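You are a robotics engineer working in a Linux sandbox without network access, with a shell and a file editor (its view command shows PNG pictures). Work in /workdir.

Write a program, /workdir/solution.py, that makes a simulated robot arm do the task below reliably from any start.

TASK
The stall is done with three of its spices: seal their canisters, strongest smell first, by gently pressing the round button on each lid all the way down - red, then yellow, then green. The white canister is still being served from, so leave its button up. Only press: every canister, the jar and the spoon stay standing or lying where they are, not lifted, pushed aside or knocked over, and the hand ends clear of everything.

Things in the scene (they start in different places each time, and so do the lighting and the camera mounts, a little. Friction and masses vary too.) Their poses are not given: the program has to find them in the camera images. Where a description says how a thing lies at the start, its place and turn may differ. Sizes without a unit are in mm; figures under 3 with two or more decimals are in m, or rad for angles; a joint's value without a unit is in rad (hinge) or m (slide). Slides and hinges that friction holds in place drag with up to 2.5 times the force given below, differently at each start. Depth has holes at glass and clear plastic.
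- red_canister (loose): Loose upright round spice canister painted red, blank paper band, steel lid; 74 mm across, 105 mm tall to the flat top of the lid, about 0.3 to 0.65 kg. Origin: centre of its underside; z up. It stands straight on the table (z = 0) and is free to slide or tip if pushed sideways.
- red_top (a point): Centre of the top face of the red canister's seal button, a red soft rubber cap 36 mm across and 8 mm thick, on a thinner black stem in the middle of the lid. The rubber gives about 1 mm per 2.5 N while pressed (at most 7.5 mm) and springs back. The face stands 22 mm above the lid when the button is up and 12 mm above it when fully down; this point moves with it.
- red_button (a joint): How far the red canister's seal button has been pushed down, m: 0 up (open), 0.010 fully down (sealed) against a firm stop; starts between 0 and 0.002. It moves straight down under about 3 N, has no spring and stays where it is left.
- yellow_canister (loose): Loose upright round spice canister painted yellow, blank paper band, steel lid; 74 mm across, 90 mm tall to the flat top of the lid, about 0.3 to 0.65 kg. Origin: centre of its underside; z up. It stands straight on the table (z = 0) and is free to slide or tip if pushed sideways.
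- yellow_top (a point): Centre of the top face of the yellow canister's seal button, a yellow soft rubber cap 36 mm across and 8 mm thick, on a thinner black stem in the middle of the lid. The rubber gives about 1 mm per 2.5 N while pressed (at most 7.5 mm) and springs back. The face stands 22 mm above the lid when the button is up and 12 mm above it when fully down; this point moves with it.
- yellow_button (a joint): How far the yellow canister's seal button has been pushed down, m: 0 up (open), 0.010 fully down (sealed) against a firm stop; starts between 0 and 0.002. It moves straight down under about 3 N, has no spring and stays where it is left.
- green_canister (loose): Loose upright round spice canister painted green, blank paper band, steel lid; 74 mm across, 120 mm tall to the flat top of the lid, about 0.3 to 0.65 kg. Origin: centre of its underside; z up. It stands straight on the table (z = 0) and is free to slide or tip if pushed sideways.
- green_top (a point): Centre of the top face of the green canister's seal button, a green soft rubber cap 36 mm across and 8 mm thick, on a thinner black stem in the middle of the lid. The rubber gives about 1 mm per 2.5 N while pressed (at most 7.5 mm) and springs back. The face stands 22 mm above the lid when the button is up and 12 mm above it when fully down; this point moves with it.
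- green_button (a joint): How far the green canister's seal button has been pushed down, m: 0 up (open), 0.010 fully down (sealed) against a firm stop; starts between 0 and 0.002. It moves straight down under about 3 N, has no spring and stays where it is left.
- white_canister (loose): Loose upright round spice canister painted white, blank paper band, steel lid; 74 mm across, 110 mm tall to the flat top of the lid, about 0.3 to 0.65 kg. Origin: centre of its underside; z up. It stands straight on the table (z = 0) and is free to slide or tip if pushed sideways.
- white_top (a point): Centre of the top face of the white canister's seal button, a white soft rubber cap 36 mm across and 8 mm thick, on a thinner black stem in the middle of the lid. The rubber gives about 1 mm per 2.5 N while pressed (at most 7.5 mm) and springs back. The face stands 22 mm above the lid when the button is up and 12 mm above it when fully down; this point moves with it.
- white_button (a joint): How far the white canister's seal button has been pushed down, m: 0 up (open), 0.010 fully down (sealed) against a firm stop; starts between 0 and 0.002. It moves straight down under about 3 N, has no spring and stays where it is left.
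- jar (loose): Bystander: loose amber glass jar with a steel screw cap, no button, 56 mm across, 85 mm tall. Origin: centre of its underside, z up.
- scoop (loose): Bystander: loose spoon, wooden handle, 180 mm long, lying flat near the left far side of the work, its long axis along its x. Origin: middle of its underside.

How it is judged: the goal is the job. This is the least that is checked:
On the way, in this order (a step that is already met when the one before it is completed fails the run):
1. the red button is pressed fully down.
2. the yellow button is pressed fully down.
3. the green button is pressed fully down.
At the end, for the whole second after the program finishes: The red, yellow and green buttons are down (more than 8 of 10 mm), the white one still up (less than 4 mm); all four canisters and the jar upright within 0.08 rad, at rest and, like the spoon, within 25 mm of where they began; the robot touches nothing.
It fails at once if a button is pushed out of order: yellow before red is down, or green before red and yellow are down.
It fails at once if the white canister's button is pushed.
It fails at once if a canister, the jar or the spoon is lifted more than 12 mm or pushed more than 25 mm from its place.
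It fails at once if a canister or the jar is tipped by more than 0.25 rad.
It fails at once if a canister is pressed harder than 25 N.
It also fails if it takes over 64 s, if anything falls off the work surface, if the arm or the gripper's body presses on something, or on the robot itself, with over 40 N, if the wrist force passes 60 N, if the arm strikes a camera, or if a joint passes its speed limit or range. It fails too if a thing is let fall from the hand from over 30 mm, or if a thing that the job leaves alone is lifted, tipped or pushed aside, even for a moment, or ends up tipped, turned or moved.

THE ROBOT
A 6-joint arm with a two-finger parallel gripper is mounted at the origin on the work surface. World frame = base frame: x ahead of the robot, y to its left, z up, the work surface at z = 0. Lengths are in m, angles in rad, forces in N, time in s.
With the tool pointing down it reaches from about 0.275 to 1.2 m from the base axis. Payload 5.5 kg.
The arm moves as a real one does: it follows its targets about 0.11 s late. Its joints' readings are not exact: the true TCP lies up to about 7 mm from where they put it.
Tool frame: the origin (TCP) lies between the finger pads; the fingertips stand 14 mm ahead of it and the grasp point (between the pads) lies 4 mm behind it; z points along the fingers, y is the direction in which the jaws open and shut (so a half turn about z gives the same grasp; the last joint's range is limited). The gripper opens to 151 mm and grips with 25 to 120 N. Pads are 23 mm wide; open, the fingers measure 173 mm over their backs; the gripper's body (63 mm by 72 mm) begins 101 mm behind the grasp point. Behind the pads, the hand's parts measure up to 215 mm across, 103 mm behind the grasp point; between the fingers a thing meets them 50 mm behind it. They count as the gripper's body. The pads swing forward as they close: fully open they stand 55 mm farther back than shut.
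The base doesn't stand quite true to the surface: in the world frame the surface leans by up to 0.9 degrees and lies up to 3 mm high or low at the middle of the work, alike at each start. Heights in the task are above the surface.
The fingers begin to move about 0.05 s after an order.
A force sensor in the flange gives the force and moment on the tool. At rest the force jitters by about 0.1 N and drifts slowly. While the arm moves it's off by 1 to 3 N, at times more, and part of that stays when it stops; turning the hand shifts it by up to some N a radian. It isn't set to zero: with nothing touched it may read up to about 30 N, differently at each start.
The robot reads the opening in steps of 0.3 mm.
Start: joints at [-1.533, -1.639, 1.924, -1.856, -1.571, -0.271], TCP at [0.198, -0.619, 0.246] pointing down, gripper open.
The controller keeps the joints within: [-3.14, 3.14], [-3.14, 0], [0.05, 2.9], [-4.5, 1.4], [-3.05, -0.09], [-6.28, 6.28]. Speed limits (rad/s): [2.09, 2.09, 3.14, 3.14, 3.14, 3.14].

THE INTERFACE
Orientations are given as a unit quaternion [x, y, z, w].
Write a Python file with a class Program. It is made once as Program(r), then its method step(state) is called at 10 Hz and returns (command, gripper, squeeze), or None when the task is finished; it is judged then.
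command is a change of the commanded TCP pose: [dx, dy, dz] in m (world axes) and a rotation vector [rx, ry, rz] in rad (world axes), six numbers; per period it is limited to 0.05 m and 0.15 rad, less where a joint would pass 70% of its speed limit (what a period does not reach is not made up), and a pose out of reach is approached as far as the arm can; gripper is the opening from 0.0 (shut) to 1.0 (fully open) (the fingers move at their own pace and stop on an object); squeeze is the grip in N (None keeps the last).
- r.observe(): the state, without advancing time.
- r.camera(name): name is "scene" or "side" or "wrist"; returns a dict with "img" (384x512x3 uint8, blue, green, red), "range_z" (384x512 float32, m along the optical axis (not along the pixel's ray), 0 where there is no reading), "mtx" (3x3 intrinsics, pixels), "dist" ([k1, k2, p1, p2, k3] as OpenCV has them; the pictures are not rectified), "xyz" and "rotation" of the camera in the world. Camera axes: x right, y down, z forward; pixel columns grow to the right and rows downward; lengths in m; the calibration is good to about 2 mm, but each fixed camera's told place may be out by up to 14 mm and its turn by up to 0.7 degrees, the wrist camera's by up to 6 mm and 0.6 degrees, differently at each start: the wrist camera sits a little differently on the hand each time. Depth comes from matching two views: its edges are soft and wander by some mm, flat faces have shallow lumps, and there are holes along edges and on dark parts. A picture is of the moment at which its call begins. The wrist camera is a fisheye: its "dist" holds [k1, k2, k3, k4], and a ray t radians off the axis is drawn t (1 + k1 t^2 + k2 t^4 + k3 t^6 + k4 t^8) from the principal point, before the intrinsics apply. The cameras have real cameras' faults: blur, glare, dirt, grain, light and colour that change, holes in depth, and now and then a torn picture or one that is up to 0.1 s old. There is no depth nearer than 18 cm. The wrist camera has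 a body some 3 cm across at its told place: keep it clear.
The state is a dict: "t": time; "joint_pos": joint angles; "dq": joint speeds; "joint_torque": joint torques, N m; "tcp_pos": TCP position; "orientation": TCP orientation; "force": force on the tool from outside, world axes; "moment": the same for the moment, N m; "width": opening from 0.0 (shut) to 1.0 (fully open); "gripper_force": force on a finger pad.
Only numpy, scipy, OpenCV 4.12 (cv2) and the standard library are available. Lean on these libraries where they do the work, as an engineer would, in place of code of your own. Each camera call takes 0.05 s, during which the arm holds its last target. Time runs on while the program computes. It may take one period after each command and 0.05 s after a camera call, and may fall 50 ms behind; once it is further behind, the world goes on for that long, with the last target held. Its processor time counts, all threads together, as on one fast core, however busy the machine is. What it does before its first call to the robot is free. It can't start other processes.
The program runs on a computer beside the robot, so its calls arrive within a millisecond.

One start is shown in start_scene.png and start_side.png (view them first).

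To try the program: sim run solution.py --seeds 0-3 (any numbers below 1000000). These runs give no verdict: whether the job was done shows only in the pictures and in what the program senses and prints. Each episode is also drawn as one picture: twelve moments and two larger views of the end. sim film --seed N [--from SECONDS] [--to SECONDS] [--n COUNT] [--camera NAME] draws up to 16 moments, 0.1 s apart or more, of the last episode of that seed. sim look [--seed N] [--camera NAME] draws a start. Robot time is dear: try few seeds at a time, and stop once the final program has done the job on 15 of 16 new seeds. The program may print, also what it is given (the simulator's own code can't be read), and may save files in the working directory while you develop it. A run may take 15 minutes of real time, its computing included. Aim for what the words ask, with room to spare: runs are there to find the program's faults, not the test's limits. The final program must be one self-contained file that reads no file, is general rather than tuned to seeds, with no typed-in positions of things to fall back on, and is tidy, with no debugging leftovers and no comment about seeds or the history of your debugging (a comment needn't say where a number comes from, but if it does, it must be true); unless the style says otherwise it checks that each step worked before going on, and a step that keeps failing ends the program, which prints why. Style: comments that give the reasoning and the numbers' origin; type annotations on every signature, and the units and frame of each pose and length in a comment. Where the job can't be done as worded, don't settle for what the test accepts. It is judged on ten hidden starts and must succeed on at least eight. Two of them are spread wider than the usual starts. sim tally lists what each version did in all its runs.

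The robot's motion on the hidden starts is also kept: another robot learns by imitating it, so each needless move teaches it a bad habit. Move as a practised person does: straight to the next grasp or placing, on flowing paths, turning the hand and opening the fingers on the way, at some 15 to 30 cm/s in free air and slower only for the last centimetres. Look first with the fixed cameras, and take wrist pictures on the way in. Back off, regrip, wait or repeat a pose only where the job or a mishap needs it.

View /workdir/start_scene.png

View /workdir/start_side.png

```bash
cd /workdir; ls -la; sim --help; sim run --help; sim look --help; sim film --help; python3 -c "import cv2,scipy,numpy,sys;print(cv2.__version__,scipy.__version__,numpy.__version__,sys.version)"; nproc
```

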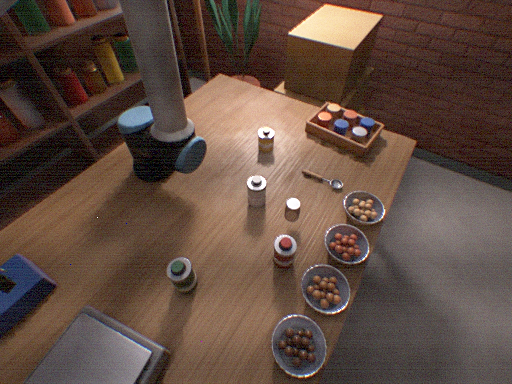

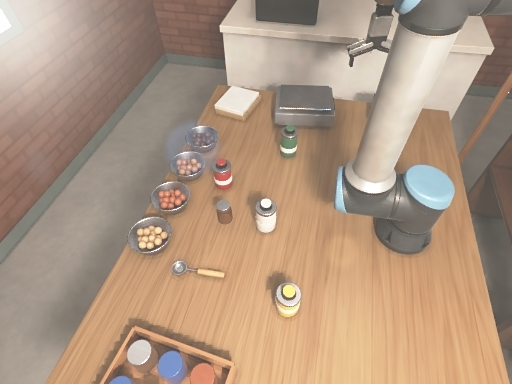

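```text
total 648
drwxr-xr-x  3 agent agent   4096 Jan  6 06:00 .
drwxr-xr-x 23 root  root    4096 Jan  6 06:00 ..
drwxr-xr-x  2 agent agent   4096 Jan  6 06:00 pics
-rw-r--r--  1 agent agent 413227 Jan  1  1970 start_scene.png
-rw-r--r--  1 agent agent 235416 Jan  1  1970 start_side.png
usage: sim [-h] {run,look,film,tally} ...

positional arguments:
  {run,look,film,tally}

options:
  -h, --help            show this help message and exit
usage: sim run [-h] [--seeds SEEDS] [--film] program

positional arguments:
  program

options:
  -h, --help     show this help message and exit
  --seeds SEEDS
  --film
usage: sim look [-h] [--seed SEED] [--camera CAMERA]

options:
  -h, --help       show this help message and exit
  --seed SEED
  --camera CAMERA
usage: sim film [-h] [--seed SEED] [--from START] [--to STOP] [--n N]
                [--camera CAMERA]

options:
  -h, --help       show this help message and exit
  --seed SEED
  --from START
  --to STOP
  --n N
  --camera CAMERA
4.12.0 1.16.1 2.3.5 3.13.15 (main, Aug  5 2026, 12:25:43) [GCC 15.3.0]
4
```

```bash
cd /workdir; mkdir -p dev data; cat > dev/grab.py <<'E'
import pickle, numpy as np, time, os
class Program:
    def __init__(s,r):
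        s.r=r
    def step(s,st):
        d={'st':st}
        for n in ('scene','side','wrist'):
            d[n]=[s.r.camera(n) for _ in range(2)]
        k=len(os.listdir('/workdir/data'))
        pickle.dump(d,open(f'/workdir/data/g{k}.pkl','wb'))
        print(k,st)
        for n in ('scene','side','wrist'):
            print(n,{a:b for a,b in d[n][0].items() if a not in('img','range_z')})
        return None
E
sim run dev/grab.py --seeds 0; ls data pics
```

```text
seed 0: ran (1.6 s)
  peaks (forces smoothed over 0.04 s; joint_speed as a share of its limit): {'wrist_N': 0.03, 'joint_speed': 0.0}
  printed:
    0 {'t': 0.0, 'joint_pos': array([-1.53301487, -1.63870811,  1.92422846, -1.85629436, -1.57080042,
           -0.27103861]), 'dq': array([ 3.76703471e-04, -2.06825761e-04, -8.53344073e-04, -7.59543375e-05,
           -3.82611242e-04, -2.85391757e-04]), 'joint_torque': array([-4.16927777e-01, -3.99323793e+01, -4.72254886e+01, -4.53738853e+00,
           -1.54614567e-02,  4.17933492e-03]), 'tcp_pos': array([ 0.19753026, -0.61925737,  0.24599627]), 'orientation': array([ 8.07444962e-01, -5.89942907e-01, -8.52169853e-06, -7.48484132e-06]), 'force': array([ 2.49389187,  4.34011375, -7.24078373]), 'moment': array([ 0.14295051, -0.01691735,  0.04048781]), 'gripper_force': 0.0, 'width': 1.0}
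    scene {'mtx': array([[269.36888889,   0.        , 255.5       ],
           [  0.        , 269.36888889, 191.5       ],
           [  0.        ,   0.        ,   1.        ]]), 'dist': array([ 0.003 , -0.0001,  0.    ,  0.    ,  0.    ]), 'xyz': array([ 0.83614248, -0.5129969 ,  0.88440362]), 'rotation': array([ 0.90617946,  0.25479167, -0.08645962, -0.32625869])}
    side {'mtx': array([[327.36,   0.  , 257.98],
           [  0.  , 327.36, 202.62],
           [  0.  ,   0.  ,   1.  ]]), 'dist': array([0.0384, 0.    , 0.    , 0.    , 0.    ]), 'xyz': array([0.3185866 , 0.76715961, 0.98090426]), 'rotation': array([-0.12558448,  0.92984623, -0.34254888,  0.04769481])}
    wrist {'mtx': array([[335.44,   0.  , 255.5 ],
           [  0.  , 335.2 , 191.5 ],
           [  0.  ,   0.  ,   1.  ]]), 'dist': array([-0.012,  0.   ,  0.   ,  0.   ]), 'xyz': array([ 0.20147594, -0.70417339,  0.45495471]), 'rotation': array([-0.15224877,  0.97621785,  0.15251411, -0.02363209])}
1 run
data:
g0.pkl

pics:
```

```bash
cd /workdir; sim run dev/grab.py --seeds 1-5 | grep -E "seed|xyz" | cut -c1-250; ls data; cat > dev/show.py <<'E'
import pickle,cv2,numpy as np,sys
for k in range(6):
    d=pickle.load(open(f'data/g{k}.pkl','rb'))
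    rows=[]
    for n in ('scene','side','wrist'):
        c=d[n][0]
        z=c['range_z']; zz=cv2.applyColorMap(np.clip((z-0.3)/1.3*255,0,255).astype('u1'),cv2.COLORMAP_TURBO); zz[z==0]=0
        rows.append(np.vstack([c['img'],zz]))
    cv2.imwrite(f'pics/g{k}.png',np.hstack(rows))
E
python3 dev/show.py
```

View /workdir/pics/g0.png

```text
seed 1: ran (1.67 s, 0.07 s of it while the program computed)
           [  0.        ,   0.        ,   1.        ]]), 'dist': array([ 0.003 , -0.0001,  0.    ,  0.    ,  0.    ]), 'xyz': array([ 0.82377021, -0.48984467,  0.87737081]), 'rotation': array([ 0.91948352,  0.23130386, -0.0785075 , -0.30803435])}
           [  0.  ,   0.  ,   1.  ]]), 'dist': array([0.0384, 0.    , 0.    , 0.    , 0.    ]), 'xyz': array([0.33529517, 0.76379321, 0.97769361]), 'rotation': array([-0.10625838,  0.93128772, -0.34604575,  0.04080038])}
           [  0.  ,   0.  ,   1.  ]]), 'dist': array([-0.012,  0.   ,  0.   ,  0.   ]), 'xyz': array([ 0.20147747, -0.704173  ,  0.45495378]), 'rotation': array([-0.15224877,  0.97621784,  0.15251414, -0.02363213])}
seed 2: ran (1.66 s, 0.06 s of it while the program computed)
           [  0.        ,   0.        ,   1.        ]]), 'dist': array([ 0.003 , -0.0001,  0.    ,  0.    ,  0.    ]), 'xyz': array([ 0.80612975, -0.48018745,  0.87124022]), 'rotation': array([ 0.91144266,  0.23834545, -0.07509017, -0.32684124])}
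           [  0.  ,   0.  ,   1.  ]]), 'dist': array([0.0384, 0.    , 0.    , 0.    , 0.    ]), 'xyz': array([0.32248605, 0.77954092, 0.98735158]), 'rotation': array([-0.13266206,  0.92765436, -0.34560574,  0.04914097])}
           [  0.  ,   0.  ,   1.  ]]), 'dist': array([-0.012,  0.   ,  0.   ,  0.   ]), 'xyz': array([ 0.20148107, -0.70417238,  0.45495168]), 'rotation': array([-0.15224878,  0.97621783,  0.15251418, -0.02363205])}
seed 3: ran (1.67 s, 0.07 s of it while the program computed)
           [  0.        ,   0.        ,   1.        ]]), 'dist': array([ 0.003 , -0.0001,  0.    ,  0.    ,  0.    ]), 'xyz': array([ 0.82591098, -0.47780666,  0.87148177]), 'rotation': array([ 0.9118555 ,  0.24825325, -0.08362105, -0.31606549])}
           [  0.  ,   0.  ,   1.  ]]), 'dist': array([0.0384, 0.    , 0.    , 0.    , 0.    ]), 'xyz': array([0.33508512, 0.78474703, 0.97922824]), 'rotation': array([-0.11702455,  0.93149609, -0.34189517,  0.04156906])}
           [  0.  ,   0.  ,   1.  ]]), 'dist': array([-0.012,  0.   ,  0.   ,  0.   ]), 'xyz': array([ 0.20147768, -0.70417353,  0.45495424]), 'rotation': array([-0.15224877,  0.97621784,  0.15251414, -0.02363213])}
seed 4: ran (1.6 s)
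           [  0.        ,   0.        ,   1.        ]]), 'dist': array([ 0.003 , -0.0001,  0.    ,  0.    ,  0.    ]), 'xyz': array([ 0.85004375, -0.49106892,  0.87423606]), 'rotation': array([ 0.89383017,  0.28495498, -0.09755244, -0.33219241])}
           [  0.  ,   0.  ,   1.  ]]), 'dist': array([0.0384, 0.    , 0.    , 0.    , 0.    ]), 'xyz': array([0.31249147, 0.7711256 , 0.97772453]), 'rotation': array([-0.13174604,  0.92821254, -0.34355305,  0.05509773])}
           [  0.  ,   0.  ,   1.  ]]), 'dist': array([-0.012,  0.   ,  0.   ,  0.   ]), 'xyz': array([ 0.20147677, -0.70417283,  0.45495379]), 'rotation': array([-0.15224877,  0.97621785,  0.15251411, -0.02363209])}
seed 5: ran (1.6 s)
           [  0.        ,   0.        ,   1.        ]]), 'dist': array([ 0.003 , -0.0001,  0.    ,  0.    ,  0.    ]), 'xyz': array([ 0.8521592 , -0.48825508,  0.87749925]), 'rotation': array([ 0.9077666 ,  0.25549132, -0.08984307, -0.3203314 ])}
           [  0.  ,   0.  ,   1.  ]]), 'dist': array([0.0384, 0.    , 0.    , 0.    , 0.    ]), 'xyz': array([0.31995519, 0.7623112 , 1.00043294]), 'rotation': array([-0.10664191,  0.93463305, -0.33583223,  0.04801333])}
           [  0.  ,   0.  ,   1.  ]]), 'dist': array([-0.012,  0.   ,  0.   ,  0.   ]), 'xyz': array([ 0.20148014, -0.70417277,  0.45495241]), 'rotation': array([-0.15224877,  0.97621785,  0.15251411, -0.02363209])}
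g0.pkl
g1.pkl
g2.pkl
g3.pkl
g4.pkl
g5.pkl
```

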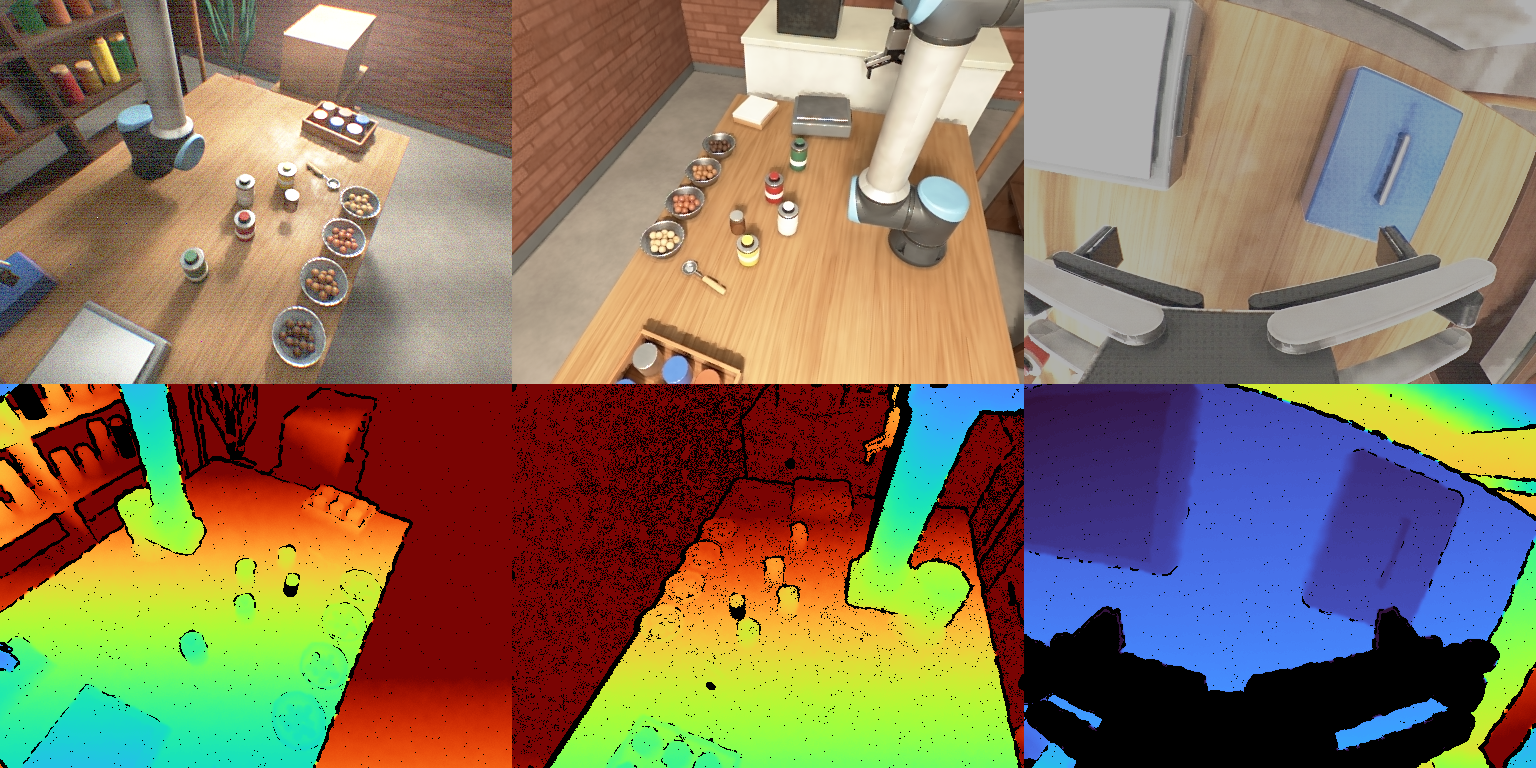

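```bash
cd /workdir; cat > dev/top.py <<'E'
import pickle,cv2,numpy as np,sys
from scipy.spatial.transform import Rotation as R
def cloud(c):
    u,v=np.meshgrid(np.arange(512.),np.arange(384.))
    p=cv2.undistortPoints(np.stack([u,v],-1).reshape(-1,1,2),c['mtx'],c['dist']).reshape(384,512,2)
    P=np.dstack([p,np.ones((384,512))])*c['range_z'][...,None]
    return P@R.from_quat(c['rotation']).as_matrix().T+c['xyz']
if __name__=='__main__':
  out=[];crops=[]
  for k in range(6):
    d=pickle.load(open(f'data/g{k}.pkl','rb'))
    col=[];cc=[]
    for n in ('scene','side'):
        c=d[n][0];P=cloud(c);ok=c['range_z']>0
        m=ok&(P[...,0]>0.2)&(P[...,0]<0.7)&(abs(P[...,1])<0.4)&(abs(P[...,2])<0.025)
        A=np.c_[P[m][:,:2]-[.5,0],np.ones(m.sum())];w=np.linalg.lstsq(A,P[m][:,2],rcond=None)[0]
        print(k,n,w.round(4),np.std(A@w-P[m][:,2]).round(4))
        im=np.zeros((400,250,3),'u1')
        m=ok&(P[...,0]>0)&(P[...,0]<.999)&(abs(P[...,1])<0.799)&(P[...,2]>0.02)&(P[...,2]<0.3)
        Q=P[m];o=np.argsort(Q[:,2]);Q=Q[o]
        im[((0.8-Q[:,1])*250).astype(int),(Q[:,0]*250).astype(int)]=c['img'][m][o]
        col.append(im)
        cr=c['img'][120:330,150:340] if n=='scene' else c['img'][120:330,180:370]
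        cc.append(cv2.resize(cr,None,fx=2.5,fy=2.5,interpolation=cv2.INTER_CUBIC))
    out.append(np.vstack(col));crops.append(np.hstack(cc))
  cv2.imwrite('pics/top.png',np.hstack(out))
  cv2.imwrite('pics/crop.png',np.vstack([np.hstack(crops[i:i+2]) for i in (0,2,4)]))
E
python3 dev/top.py
```

View /workdir/pics/top.png

View /workdir/pics/crop.png

```text
0 scene [-0.003  0.018  0.016] 0.0024
0 side [-0.0045  0.0147 -0.0056] 0.0045
1 scene [0.0067 0.0154 0.0012] 0.0032
1 side [ 0.0018  0.0086 -0.0022] 0.0043
2 scene [ 0.0071  0.0069 -0.0108] 0.0043
2 side [ 0.0091 -0.0005  0.0077] 0.0036
3 scene [0.0016 0.0206 0.0024] 0.0029
3 side [ 0.0154  0.0137 -0.0116] 0.005
4 scene [-0.003   0.0107  0.0101] 0.0026
4 side [-0.0028  0.0147 -0.0056] 0.0046
5 scene [-0.0012  0.0066 -0.0001] 0.0034
5 side [0.0053 0.0163 0.0002] 0.0041
```

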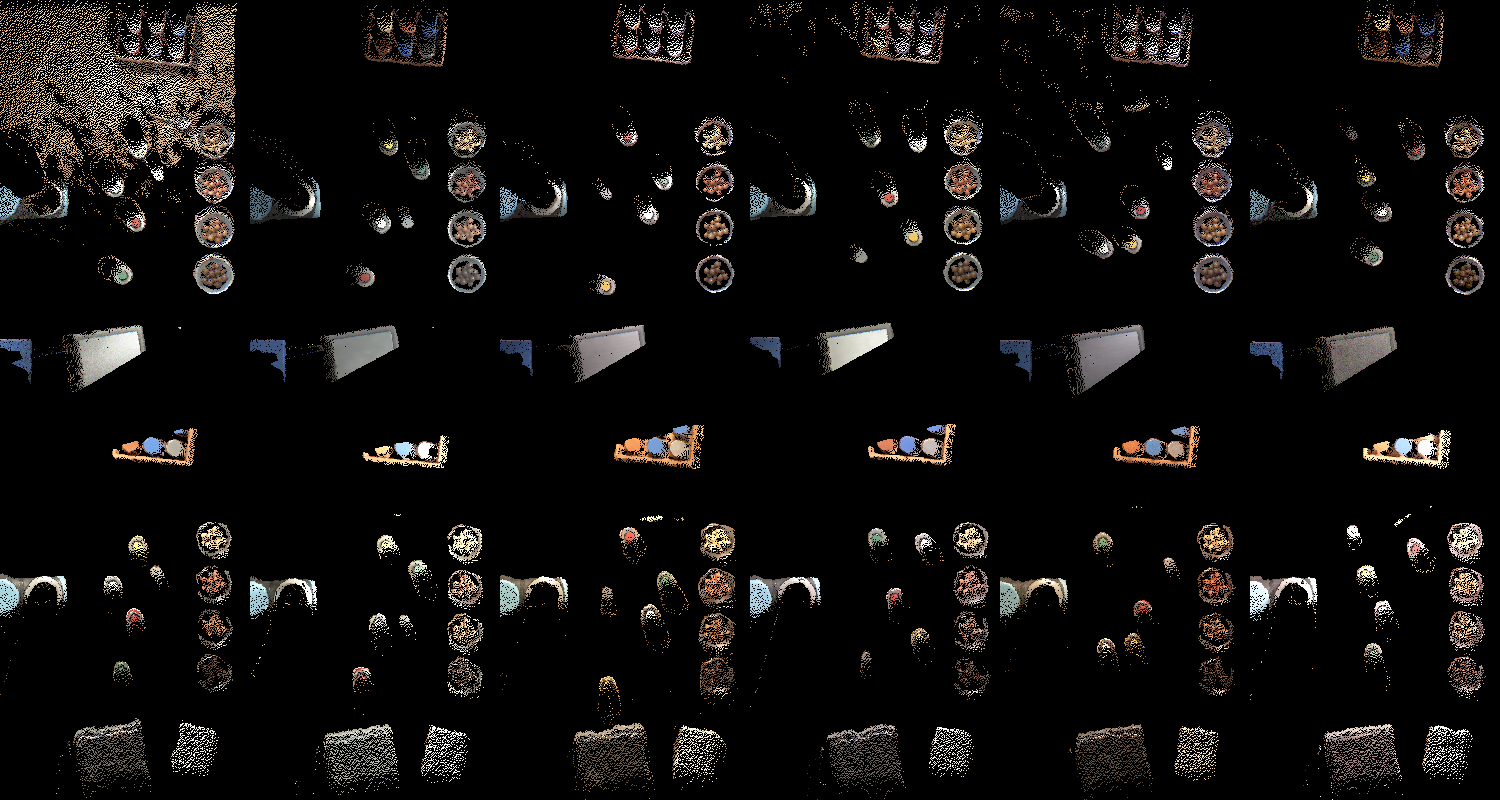

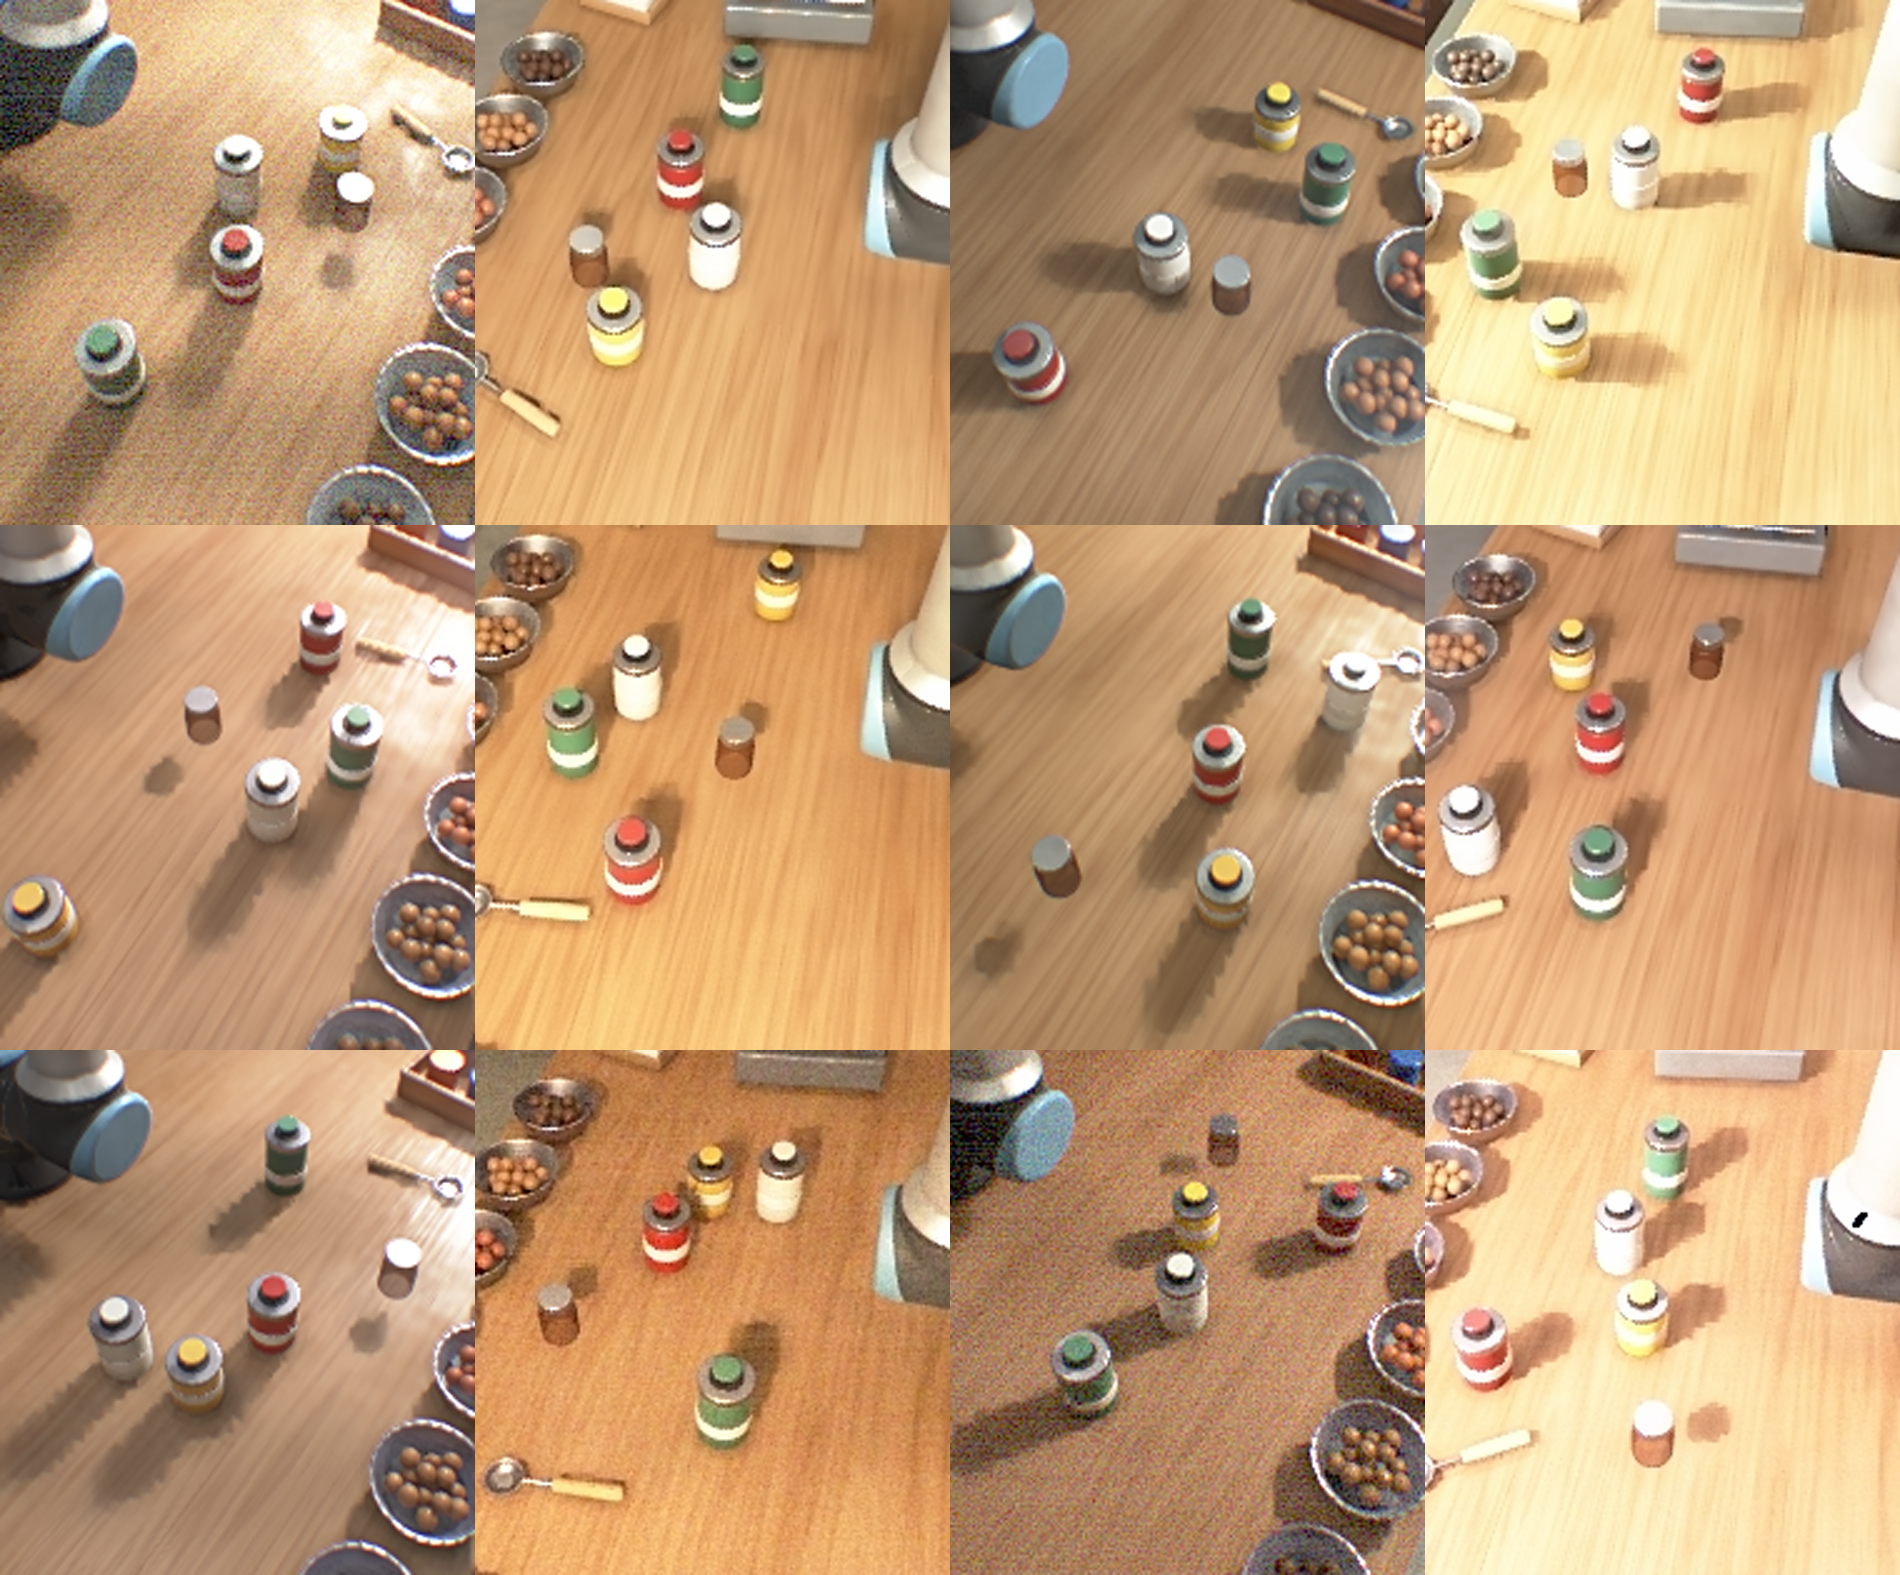

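```bash
cd /workdir; cat > dev/hm.py <<'E'
import pickle,cv2,numpy as np,sys
sys.path.insert(0,'dev')
from top import cloud
out=[]
for k in (0,2,4):
    d=pickle.load(open(f'data/g{k}.pkl','rb'));cc=[]
    for n in ('scene','side'):
        c=d[n][0];P=cloud(c);ok=c['range_z']>0
        m=ok&(P[...,0]>0.2)&(P[...,0]<0.7)&(abs(P[...,1])<0.4)&(abs(P[...,2])<0.03)
        A=np.c_[P[m][:,:2],np.ones(m.sum())];w=np.linalg.lstsq(A,P[m][:,2],rcond=None)[0]
        h=P[...,2]-P[...,:2]@w[:2]-w[2]
        zz=cv2.applyColorMap(np.clip(h/0.15*255,0,255).astype('u1'),cv2.COLORMAP_TURBO); zz[~ok]=0
        cr=zz[90:330,150:390] if n=='scene' else zz[90:330,130:370]
        cc.append(cv2.resize(cr,None,fx=2.5,fy=2.5,interpolation=cv2.INTER_NEAREST))
    out.append(np.vstack(cc))
cv2.imwrite('pics/hm.png',np.hstack(out))
E
python3 dev/hm.py
```

View /workdir/pics/hm.png

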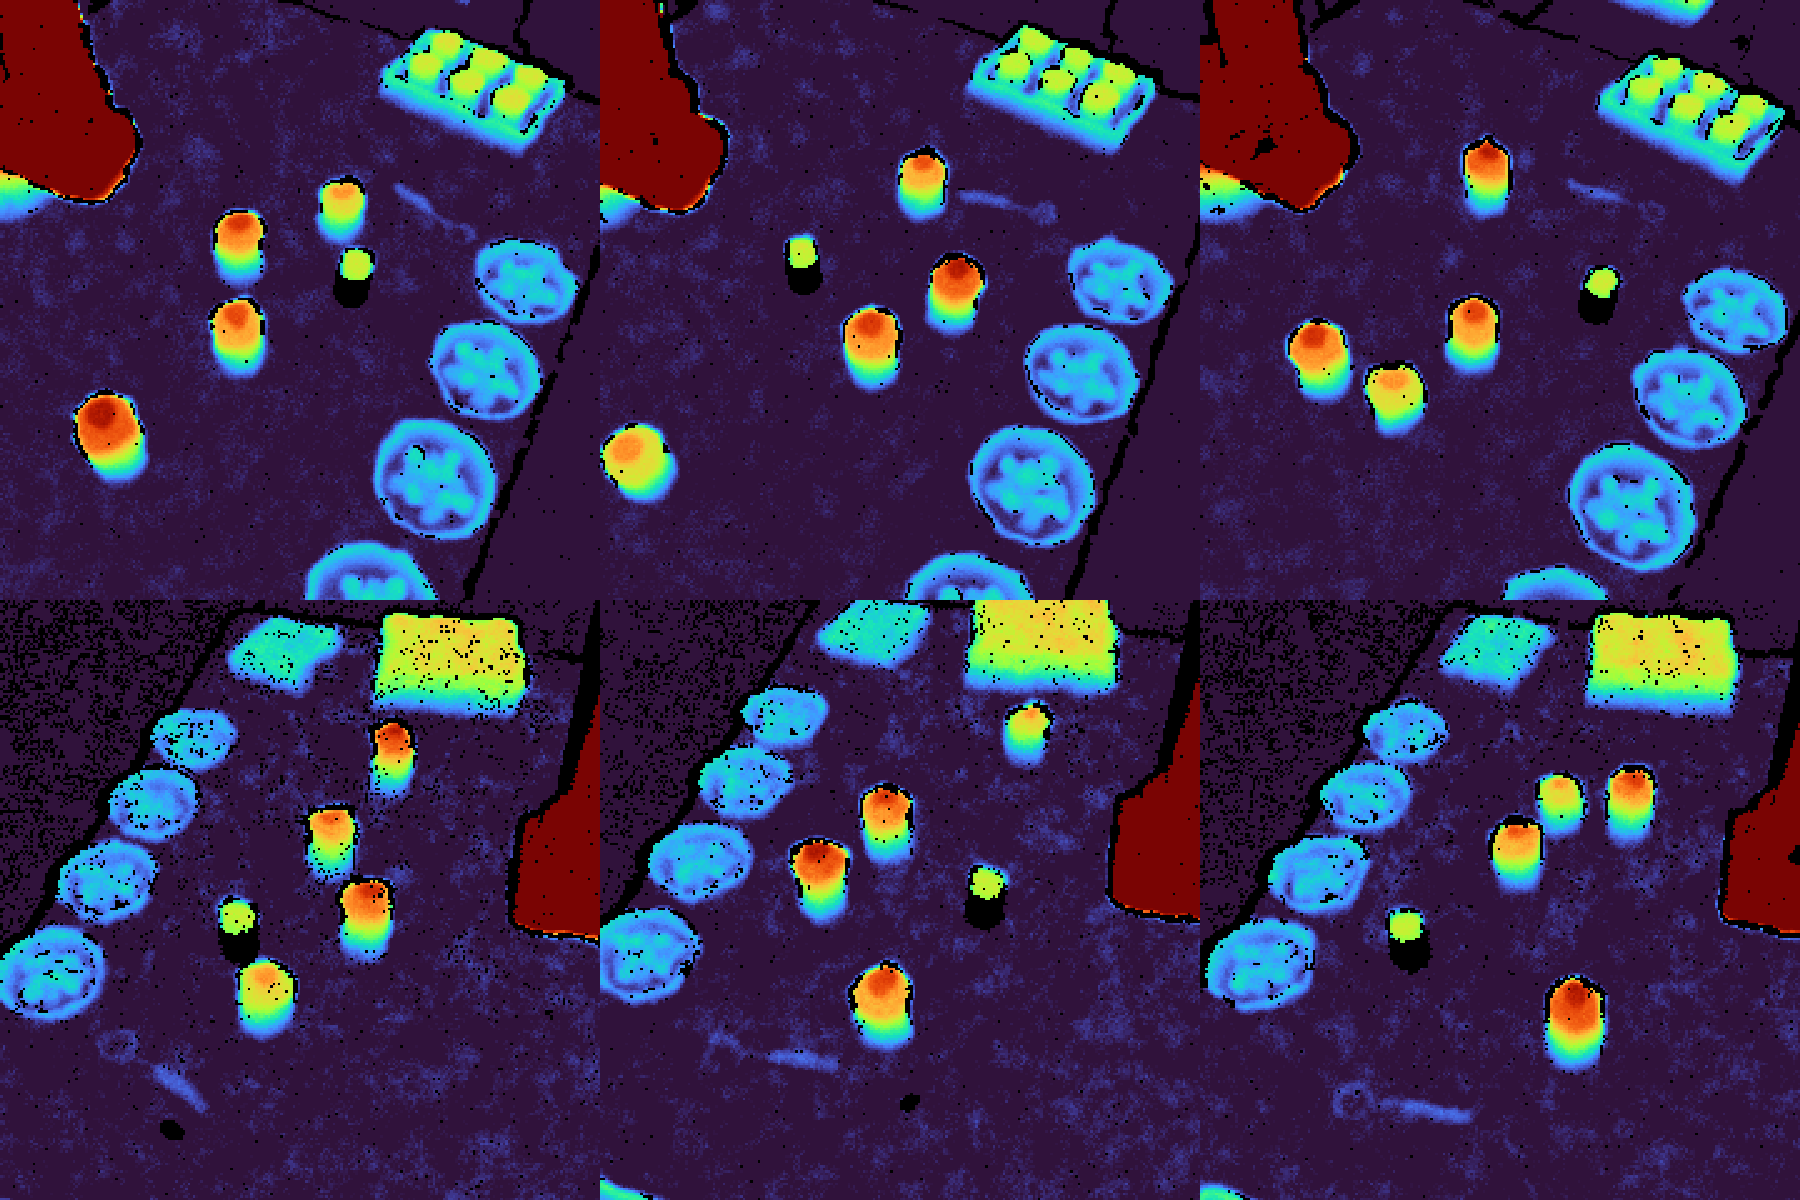

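```bash
cd /workdir; cat > dev/feat.py <<'E'
import pickle,cv2,numpy as np,sys,time
sys.path.insert(0,'dev')
from top import cloud
from scipy import ndimage as ni
for k in range(6):
    d=pickle.load(open(f'data/g{k}.pkl','rb'))
    for n in ('scene','side'):
        c=d[n][0];P=cloud(c);ok=c['range_z']>0
        m=ok&(P[...,0]>0.2)&(P[...,0]<0.8)&(abs(P[...,1])<0.45)&(abs(P[...,2])<0.035)
        Q=P[m][::5]
        A=np.c_[Q[:,:2],np.ones(len(Q))];keep=np.ones(len(Q),bool)
        for tol in (0.015,0.008,0.008):
            w=np.linalg.lstsq(A[keep],Q[keep,2],rcond=None)[0];keep=abs(A@w-Q[:,2])<tol
        h=P[...,2]-P[...,:2]@w[:2]-w[2]
        m=ok&(h>0.015)&(h<0.3)&(P[...,0]>0.2)&(P[...,0]<1.0)&(abs(P[...,1])<0.65)
        xy=P[m][:,:2];hh=h[m];col=cv2.blur(c['img'],(2,2))[m].astype(float)
        top=hh>0.075
        H,ex,ey=np.histogram2d(*xy[top].T,bins=(np.arange(.2,1,.005),np.arange(-.65,.65,.005)))
        G=ni.gaussian_filter(H,4)
        pk=np.argwhere((G==ni.maximum_filter(G,13))&(G>0.1))
        print(k,n)
        for i,j in pk:
            ce=np.array([ex[i],ey[j]])+.0025
            r=np.linalg.norm(xy-ce,axis=1)
            T=np.percentile(hh[(r<0.045)&top],95)
            for _ in range(3):
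                ce=xy[(r<0.048)&(hh>T-0.028)].mean(0);r=np.linalg.norm(xy-ce,axis=1)
            ring=((r>0.052)&(r<0.068)&top).sum()/((r<0.045)&top).sum()
            if ring>0.3:continue
            b,g,rr=col[r<0.045].T;S=b+g+rr+30
            a=(rr-g)/S;y=(g-b)/S
            cap=np.median(hh[(r<0.014)&top]) if ((r<0.014)&top).any() else 0
            print('  ',ce.round(3),'T %.3f cap %.3f n %d ring %.2f G %.2f| a %.2f %.2f %.2f y %.2f %.2f'%(T,cap,((r<0.045)&top).sum(),ring,G[i,j],*np.percentile(a,[20,50,80]),*np.percentile(y,[50,80])))
E
python3 dev/feat.py
```

```text
0 scene
   [ 0.228 -0.026] T 0.296 cap 0.284 n 974 ring 0.15 G 4.57| a -0.05 -0.01 0.02 y 0.01 0.03
   [0.465 0.039] T 0.130 cap 0.124 n 275 ring 0.03 G 1.59| a 0.00 0.02 0.06 y 0.03 0.06
   [ 0.496 -0.305] T 0.141 cap 0.138 n 527 ring 0.02 G 2.77| a -0.03 0.00 0.04 y 0.04 0.08
   [0.531 0.609] T 0.088 cap 0.085 n 76 ring 0.05 G 0.49| a 0.00 0.07 0.19 y 0.01 0.06
   [ 0.548 -0.097] T 0.124 cap 0.121 n 328 ring 0.01 G 1.82| a 0.00 0.06 0.19 y 0.02 0.05
   [0.56  0.196] T 0.109 cap 0.103 n 187 ring 0.01 G 1.12| a 0.00 0.02 0.07 y 0.03 0.11
   [0.619 0.601] T 0.088 cap 0.086 n 89 ring 0.12 G 0.50| a -0.02 -0.00 0.03 y -0.00 0.00
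   [0.634 0.1  ] T 0.086 cap 0.085 n 90 ring 0.00 G 0.66| a 0.00 0.00 0.00 y 0.00 0.00
   [0.708 0.591] T 0.090 cap 0.089 n 108 ring 0.06 G 0.60| a 0.00 0.02 0.08 y 0.00 0.08
0 side
   [0.224 0.058] T 0.292 cap 0.279 n 891 ring 0.04 G 6.21| a -0.03 0.01 0.02 y 0.02 0.03
   [0.45  0.068] T 0.132 cap 0.121 n 310 ring 0.02 G 1.81| a 0.00 0.01 0.02 y 0.02 0.03
   [ 0.485 -0.273] T 0.137 cap 0.128 n 220 ring 0.02 G 1.37| a -0.08 -0.02 0.01 y 0.07 0.11
   [ 0.536 -0.07 ] T 0.119 cap 0.115 n 228 ring 0.02 G 1.36| a 0.04 0.15 0.30 y 0.04 0.05
   [0.546 0.223] T 0.109 cap 0.104 n 300 ring 0.00 G 1.68| a 0.00 0.02 0.04 y 0.09 0.14
   [0.603 0.62 ] T 0.088 cap 0.085 n 508 ring 0.18 G 3.69| a -0.09 -0.07 0.00 y -0.11 -0.07
   [0.625 0.114] T 0.086 cap 0.083 n 95 ring 0.00 G 0.69| a 0.01 0.02 0.05 y 0.03 0.06
   [0.693 0.611] T 0.089 cap 0.087 n 469 ring 0.08 G 2.86| a 0.01 0.03 0.12 y 0.03 0.08
1 scene
   [ 0.235 -0.029] T 0.293 cap 0.287 n 965 ring 0.19 G 4.55| a -0.07 0.00 0.01 y 0.00 0.02
   [ 0.467 -0.316] T 0.125 cap 0.121 n 457 ring 0.01 G 2.48| a -0.01 0.05 0.19 y 0.01 0.03
   [ 0.532 -0.101] T 0.129 cap 0.124 n 366 ring 0.02 G 1.99| a -0.01 0.01 0.03 y 0.02 0.03
   [0.537 0.607] T 0.089 cap 0.086 n 98 ring 0.06 G 0.54| a 0.14 0.17 0.21 y 0.06 0.07
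   [0.559 0.211] T 0.109 cap 0.100 n 200 ring 0.00 G 1.15| a 0.00 0.02 0.06 y 0.07 0.16
   [0.624 0.601] T 0.088 cap 0.086 n 93 ring 0.14 G 0.55| a -0.09 -0.07 0.06 y -0.13 -0.06
   [ 0.632 -0.091] T 0.089 cap 0.087 n 131 ring 0.00 G 0.96| a -0.01 -0.01 0.01 y 0.00 0.02
   [0.686 0.11 ] T 0.140 cap 0.132 n 350 ring 0.01 G 1.94| a -0.06 -0.01 0.01 y 0.04 0.07
   [0.711 0.591] T 0.088 cap 0.086 n 94 ring 0.06 G 0.56| a -0.00 0.03 0.10 y 0.01 0.04
1 side
   [0.225 0.047] T 0.291 cap 0.276 n 873 ring 0.05 G 5.72| a -0.02 0.00 0.01 y 0.00 0.03
   [ 0.446 -0.301] T 0.124 cap 0.113 n 213 ring 0.02 G 1.21| a 0.02 0.09 0.23 y 0.04 0.06
   [ 0.51  -0.083] T 0.125 cap 0.119 n 237 ring 0.03 G 1.41| a 0.00 0.01 0.03 y 0.02 0.05
   [0.542 0.226] T 0.114 cap 0.107 n 334 ring 0.00 G 1.94| a 0.00 0.01 0.05 y 0.07 0.11
   [0.612 0.607] T 0.090 cap 0.086 n 451 ring 0.17 G 2.83| a -0.06 -0.06 0.01 y -0.04 -0.01
   [ 0.62  -0.082] T 0.090 cap 0.087 n 77 ring 0.00 G 0.57| a 0.00 0.01 0.02 y 0.03 0.05
   [0.667 0.13 ] T 0.140 cap 0.129 n 373 ring 0.02 G 2.16| a -0.04 0.00 0.02 y 0.06 0.11
   [0.693 0.603] T 0.090 cap 0.085 n 438 ring 0.20 G 2.77| a 0.00 0.01 0.11 y 0.00 0.08
2 scene
   [ 0.225 -0.02 ] T 0.296 cap 0.285 n 916 ring 0.16 G 4.63| a -0.04 0.01 0.04 y 0.01 0.03
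   [0.425 0.024] T 0.087 cap 0.084 n 91 ring 0.00 G 0.66| a 0.02 0.02 0.04 y -0.00 0.01
   [ 0.43  -0.348] T 0.110 cap 0.108 n 430 ring 0.00 G 2.34| a 0.02 0.06 0.10 y 0.04 0.12
   [0.515 0.244] T 0.123 cap 0.116 n 227 ring 0.02 G 1.32| a 0.03 0.10 0.21 y 0.03 0.04
   [0.523 0.615] T 0.086 cap 0.083 n 74 ring 0.08 G 0.50| a 0.00 0.10 0.23 y 0.04 0.08
   [ 0.598 -0.067] T 0.130 cap 0.124 n 383 ring 0.02 G 2.04| a 0.01 0.05 0.06 y 0.03 0.05
   [0.614 0.607] T 0.086 cap 0.084 n 80 ring 0.17 G 0.49| a 0.00 0.05 0.10 y -0.00 0.02
   [0.659 0.066] T 0.141 cap 0.132 n 329 ring 0.00 G 1.91| a 0.00 0.02 0.05 y 0.03 0.07
   [0.701 0.599] T 0.090 cap 0.087 n 111 ring 0.05 G 0.60| a 0.00 0.02 0.08 y 0.00 0.02
2 side
   [0.226 0.058] T 0.294 cap 0.285 n 967 ring 0.05 G 6.49| a -0.01 0.02 0.04 y 0.05 0.06
   [ 0.427 -0.331] T 0.106 cap 0.097 n 129 ring 0.01 G 0.83| a 0.03 0.06 0.09 y 0.13 0.17
   [0.429 0.028] T 0.085 cap 0.083 n 95 ring 0.00 G 0.69| a 0.04 0.06 0.08 y 0.06 0.07
   [0.516 0.262] T 0.127 cap 0.121 n 391 ring 0.01 G 2.21| a 0.04 0.12 0.25 y 0.05 0.06
   [0.529 0.623] T 0.090 cap 0.086 n 427 ring 0.12 G 3.58| a 0.16 0.17 0.18 y 0.12 0.12
   [ 0.598 -0.048] T 0.129 cap 0.118 n 279 ring 0.02 G 1.58| a 0.00 0.01 0.06 y 0.04 0.06
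   [0.618 0.619] T 0.091 cap 0.088 n 498 ring 0.13 G 3.52| a -0.08 -0.04 0.07 y -0.08 0.01
   [0.656 0.086] T 0.141 cap 0.132 n 329 ring 0.03 G 1.97| a -0.06 0.00 0.04 y 0.09 0.12
   [0.707 0.609] T 0.091 cap 0.088 n 476 ring 0.09 G 2.81| a 0.04 0.05 0.14 y 0.05 0.10
3 scene
   [ 0.224 -0.013] T 0.295 cap 0.282 n 1016 ring 0.15 G 5.22| a -0.05 0.00 0.02 y 0.02 0.04
   [ 0.446 -0.23 ] T 0.090 cap 0.088 n 173 ring 0.00 G 1.22| a -0.00 0.00 0.04 y 0.02 0.05
   [0.489 0.237] T 0.136 cap 0.131 n 250 ring 0.01 G 1.48| a -0.02 0.01 0.04 y 0.06 0.10
   [0.524 0.62 ] T 0.086 cap 0.084 n 69 ring 0.13 G 0.50| a 0.01 0.11 0.25 y 0.06 0.09
   [0.561 0.003] T 0.126 cap 0.122 n 335 ring 0.01 G 1.83| a 0.00 0.08 0.25 y 0.03 0.07
   [0.61  0.609] T 0.088 cap 0.086 n 92 ring 0.09 G 0.54| a -0.00 0.04 0.10 y -0.01 0.04
   [ 0.657 -0.154] T 0.110 cap 0.108 n 379 ring 0.00 G 2.11| a -0.00 0.05 0.09 y 0.07 0.14
   [0.676 0.22 ] T 0.129 cap 0.124 n 277 ring 0.02 G 1.60| a 0.00 0.03 0.04 y 0.04 0.05
   [0.701 0.603] T 0.090 cap 0.088 n 93 ring 0.01 G 0.56| a 0.00 0.02 0.07 y 0.00 0.04
3 side
   [0.235 0.056] T 0.294 cap 0.279 n 952 ring 0.04 G 5.23| a -0.02 0.02 0.03 y 0.00 0.01
   [ 0.463 -0.23 ] T 0.090 cap 0.087 n 74 ring 0.00 G 0.53| a 0.03 0.04 0.07 y 0.03 0.04
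   [0.506 0.254] T 0.142 cap 0.137 n 458 ring 0.01 G 2.50| a -0.06 0.00 0.02 y 0.04 0.07
   [0.542 0.622] T 0.092 cap 0.089 n 312 ring 0.24 G 2.64| a 0.18 0.19 0.19 y 0.08 0.09
   [0.575 0.016] T 0.123 cap 0.119 n 226 ring 0.01 G 1.39| a 0.04 0.14 0.30 y 0.01 0.03
   [0.627 0.624] T 0.093 cap 0.088 n 506 ring 0.13 G 3.74| a -0.06 -0.05 0.06 y -0.12 -0.04
   [ 0.68  -0.143] T 0.111 cap 0.099 n 153 ring 0.00 G 0.93| a 0.03 0.05 0.08 y 0.09 0.13
   [0.692 0.235] T 0.131 cap 0.121 n 352 ring 0.01 G 2.00| a 0.00 0.01 0.03 y 0.00 0.02
   [0.717 0.615] T 0.091 cap 0.088 n 494 ring 0.08 G 3.13| a 0.02 0.03 0.13 y 0.02 0.08
4 scene
   [ 0.222 -0.019] T 0.293 cap 0.286 n 785 ring 0.21 G 4.16| a -0.04 0.00 0.02 y 0.00 0.01
   [0.409 0.219] T 0.137 cap 0.128 n 258 ring 0.02 G 1.46| a -0.02 0.01 0.05 y 0.04 0.06
   [ 0.422 -0.202] T 0.131 cap 0.125 n 372 ring 0.02 G 2.12| a 0.01 0.04 0.05 y 0.02 0.04
   [0.518 0.611] T 0.087 cap 0.083 n 73 ring 0.05 G 0.45| a 0.00 0.10 0.25 y 0.04 0.08
   [ 0.537 -0.184] T 0.109 cap 0.105 n 315 ring 0.00 G 1.82| a 0.01 0.05 0.09 y 0.05 0.12
   [ 0.568 -0.049] T 0.126 cap 0.120 n 312 ring 0.01 G 1.81| a 0.01 0.09 0.26 y 0.01 0.05
   [0.608 0.605] T 0.088 cap 0.085 n 82 ring 0.07 G 0.49| a -0.01 0.02 0.08 y -0.01 0.02
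   [0.671 0.139] T 0.087 cap 0.085 n 78 ring 0.00 G 0.59| a 0.00 0.00 0.03 y 0.00 0.00
   [0.694 0.593] T 0.087 cap 0.084 n 95 ring 0.08 G 0.55| a 0.00 0.02 0.10 y 0.00 0.04
4 side
   [0.227 0.047] T 0.291 cap 0.284 n 935 ring 0.03 G 5.95| a -0.01 0.04 0.06 y 0.05 0.06
   [0.411 0.241] T 0.138 cap 0.132 n 426 ring 0.01 G 2.43| a -0.03 0.02 0.06 y 0.10 0.12
   [ 0.424 -0.18 ] T 0.128 cap 0.120 n 241 ring 0.02 G 1.46| a 0.02 0.04 0.08 y 0.06 0.07
   [0.524 0.613] T 0.089 cap 0.085 n 379 ring 0.17 G 2.60| a 0.20 0.21 0.22 y 0.13 0.14
   [ 0.534 -0.163] T 0.108 cap 0.099 n 161 ring 0.01 G 0.98| a 0.07 0.09 0.13 y 0.13 0.17
   [ 0.565 -0.028] T 0.120 cap 0.110 n 256 ring 0.02 G 1.47| a 0.07 0.18 0.35 y 0.06 0.08
   [0.608 0.614] T 0.088 cap 0.087 n 497 ring 0.14 G 3.14| a -0.07 -0.03 0.09 y -0.06 0.02
   [0.675 0.149] T 0.086 cap 0.084 n 92 ring 0.00 G 0.69| a 0.05 0.06 0.08 y 0.05 0.06
   [0.699 0.606] T 0.089 cap 0.086 n 445 ring 0.07 G 2.65| a 0.05 0.07 0.17 y 0.05 0.10
5 scene
   [ 0.228 -0.028] T 0.295 cap 0.282 n 979 ring 0.15 G 4.48| a -0.06 -0.01 0.03 y 0.00 0.04
   [ 0.23  -0.024] T 0.293 cap 0.284 n 940 ring 0.16 G 4.63| a -0.06 -0.01 0.03 y 0.00 0.04
   [0.41  0.261] T 0.087 cap 0.083 n 57 ring 0.00 G 0.41| a 0.02 0.04 0.08 y 0.01 0.04
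   [0.469 0.08 ] T 0.108 cap 0.100 n 188 ring 0.00 G 1.13| a 0.03 0.06 0.10 y 0.10 0.19
   [ 0.499 -0.232] T 0.140 cap 0.138 n 487 ring 0.02 G 2.52| a -0.04 0.01 0.05 y 0.05 0.09
   [0.523 0.606] T 0.089 cap 0.088 n 77 ring 0.06 G 0.47| a 0.14 0.21 0.32 y 0.10 0.14
   [ 0.534 -0.057] T 0.133 cap 0.128 n 343 ring 0.01 G 1.87| a 0.01 0.04 0.06 y 0.03 0.05
   [0.614 0.6  ] T 0.087 cap 0.084 n 87 ring 0.03 G 0.52| a -0.09 -0.03 0.09 y -0.13 0.02
   [0.665 0.185] T 0.124 cap 0.115 n 257 ring 0.02 G 1.44| a 0.03 0.11 0.25 y 0.03 0.06
   [0.701 0.593] T 0.088 cap 0.085 n 85 ring 0.04 G 0.52| a 0.03 0.07 0.16 y 0.02 0.08
5 side
   [0.225 0.051] T 0.292 cap 0.280 n 864 ring 0.05 G 5.69| a 0.00 0.00 0.04 y 0.00 0.01
   [0.411 0.276] T 0.089 cap 0.085 n 156 ring 0.00 G 1.12| a 0.00 0.00 0.01 y 0.00 0.02
   [0.461 0.109] T 0.107 cap 0.104 n 257 ring 0.00 G 1.48| a 0.00 0.01 0.05 y 0.06 0.09
   [ 0.495 -0.205] T 0.138 cap 0.127 n 265 ring 0.01 G 1.50| a -0.05 -0.00 0.04 y 0.05 0.07
   [ 0.528 -0.03 ] T 0.130 cap 0.117 n 259 ring 0.03 G 1.53| a 0.00 0.00 0.03 y 0.00 0.01
   [0.608 0.618] T 0.090 cap 0.088 n 543 ring 0.14 G 3.70| a -0.06 -0.04 0.06 y -0.04 -0.01
   [0.66  0.214] T 0.126 cap 0.119 n 364 ring 0.01 G 1.99| a 0.02 0.09 0.18 y 0.02 0.04
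   [0.697 0.611] T 0.091 cap 0.089 n 481 ring 0.12 G 2.92| a 0.00 0.01 0.15 y 0.01 0.07
```

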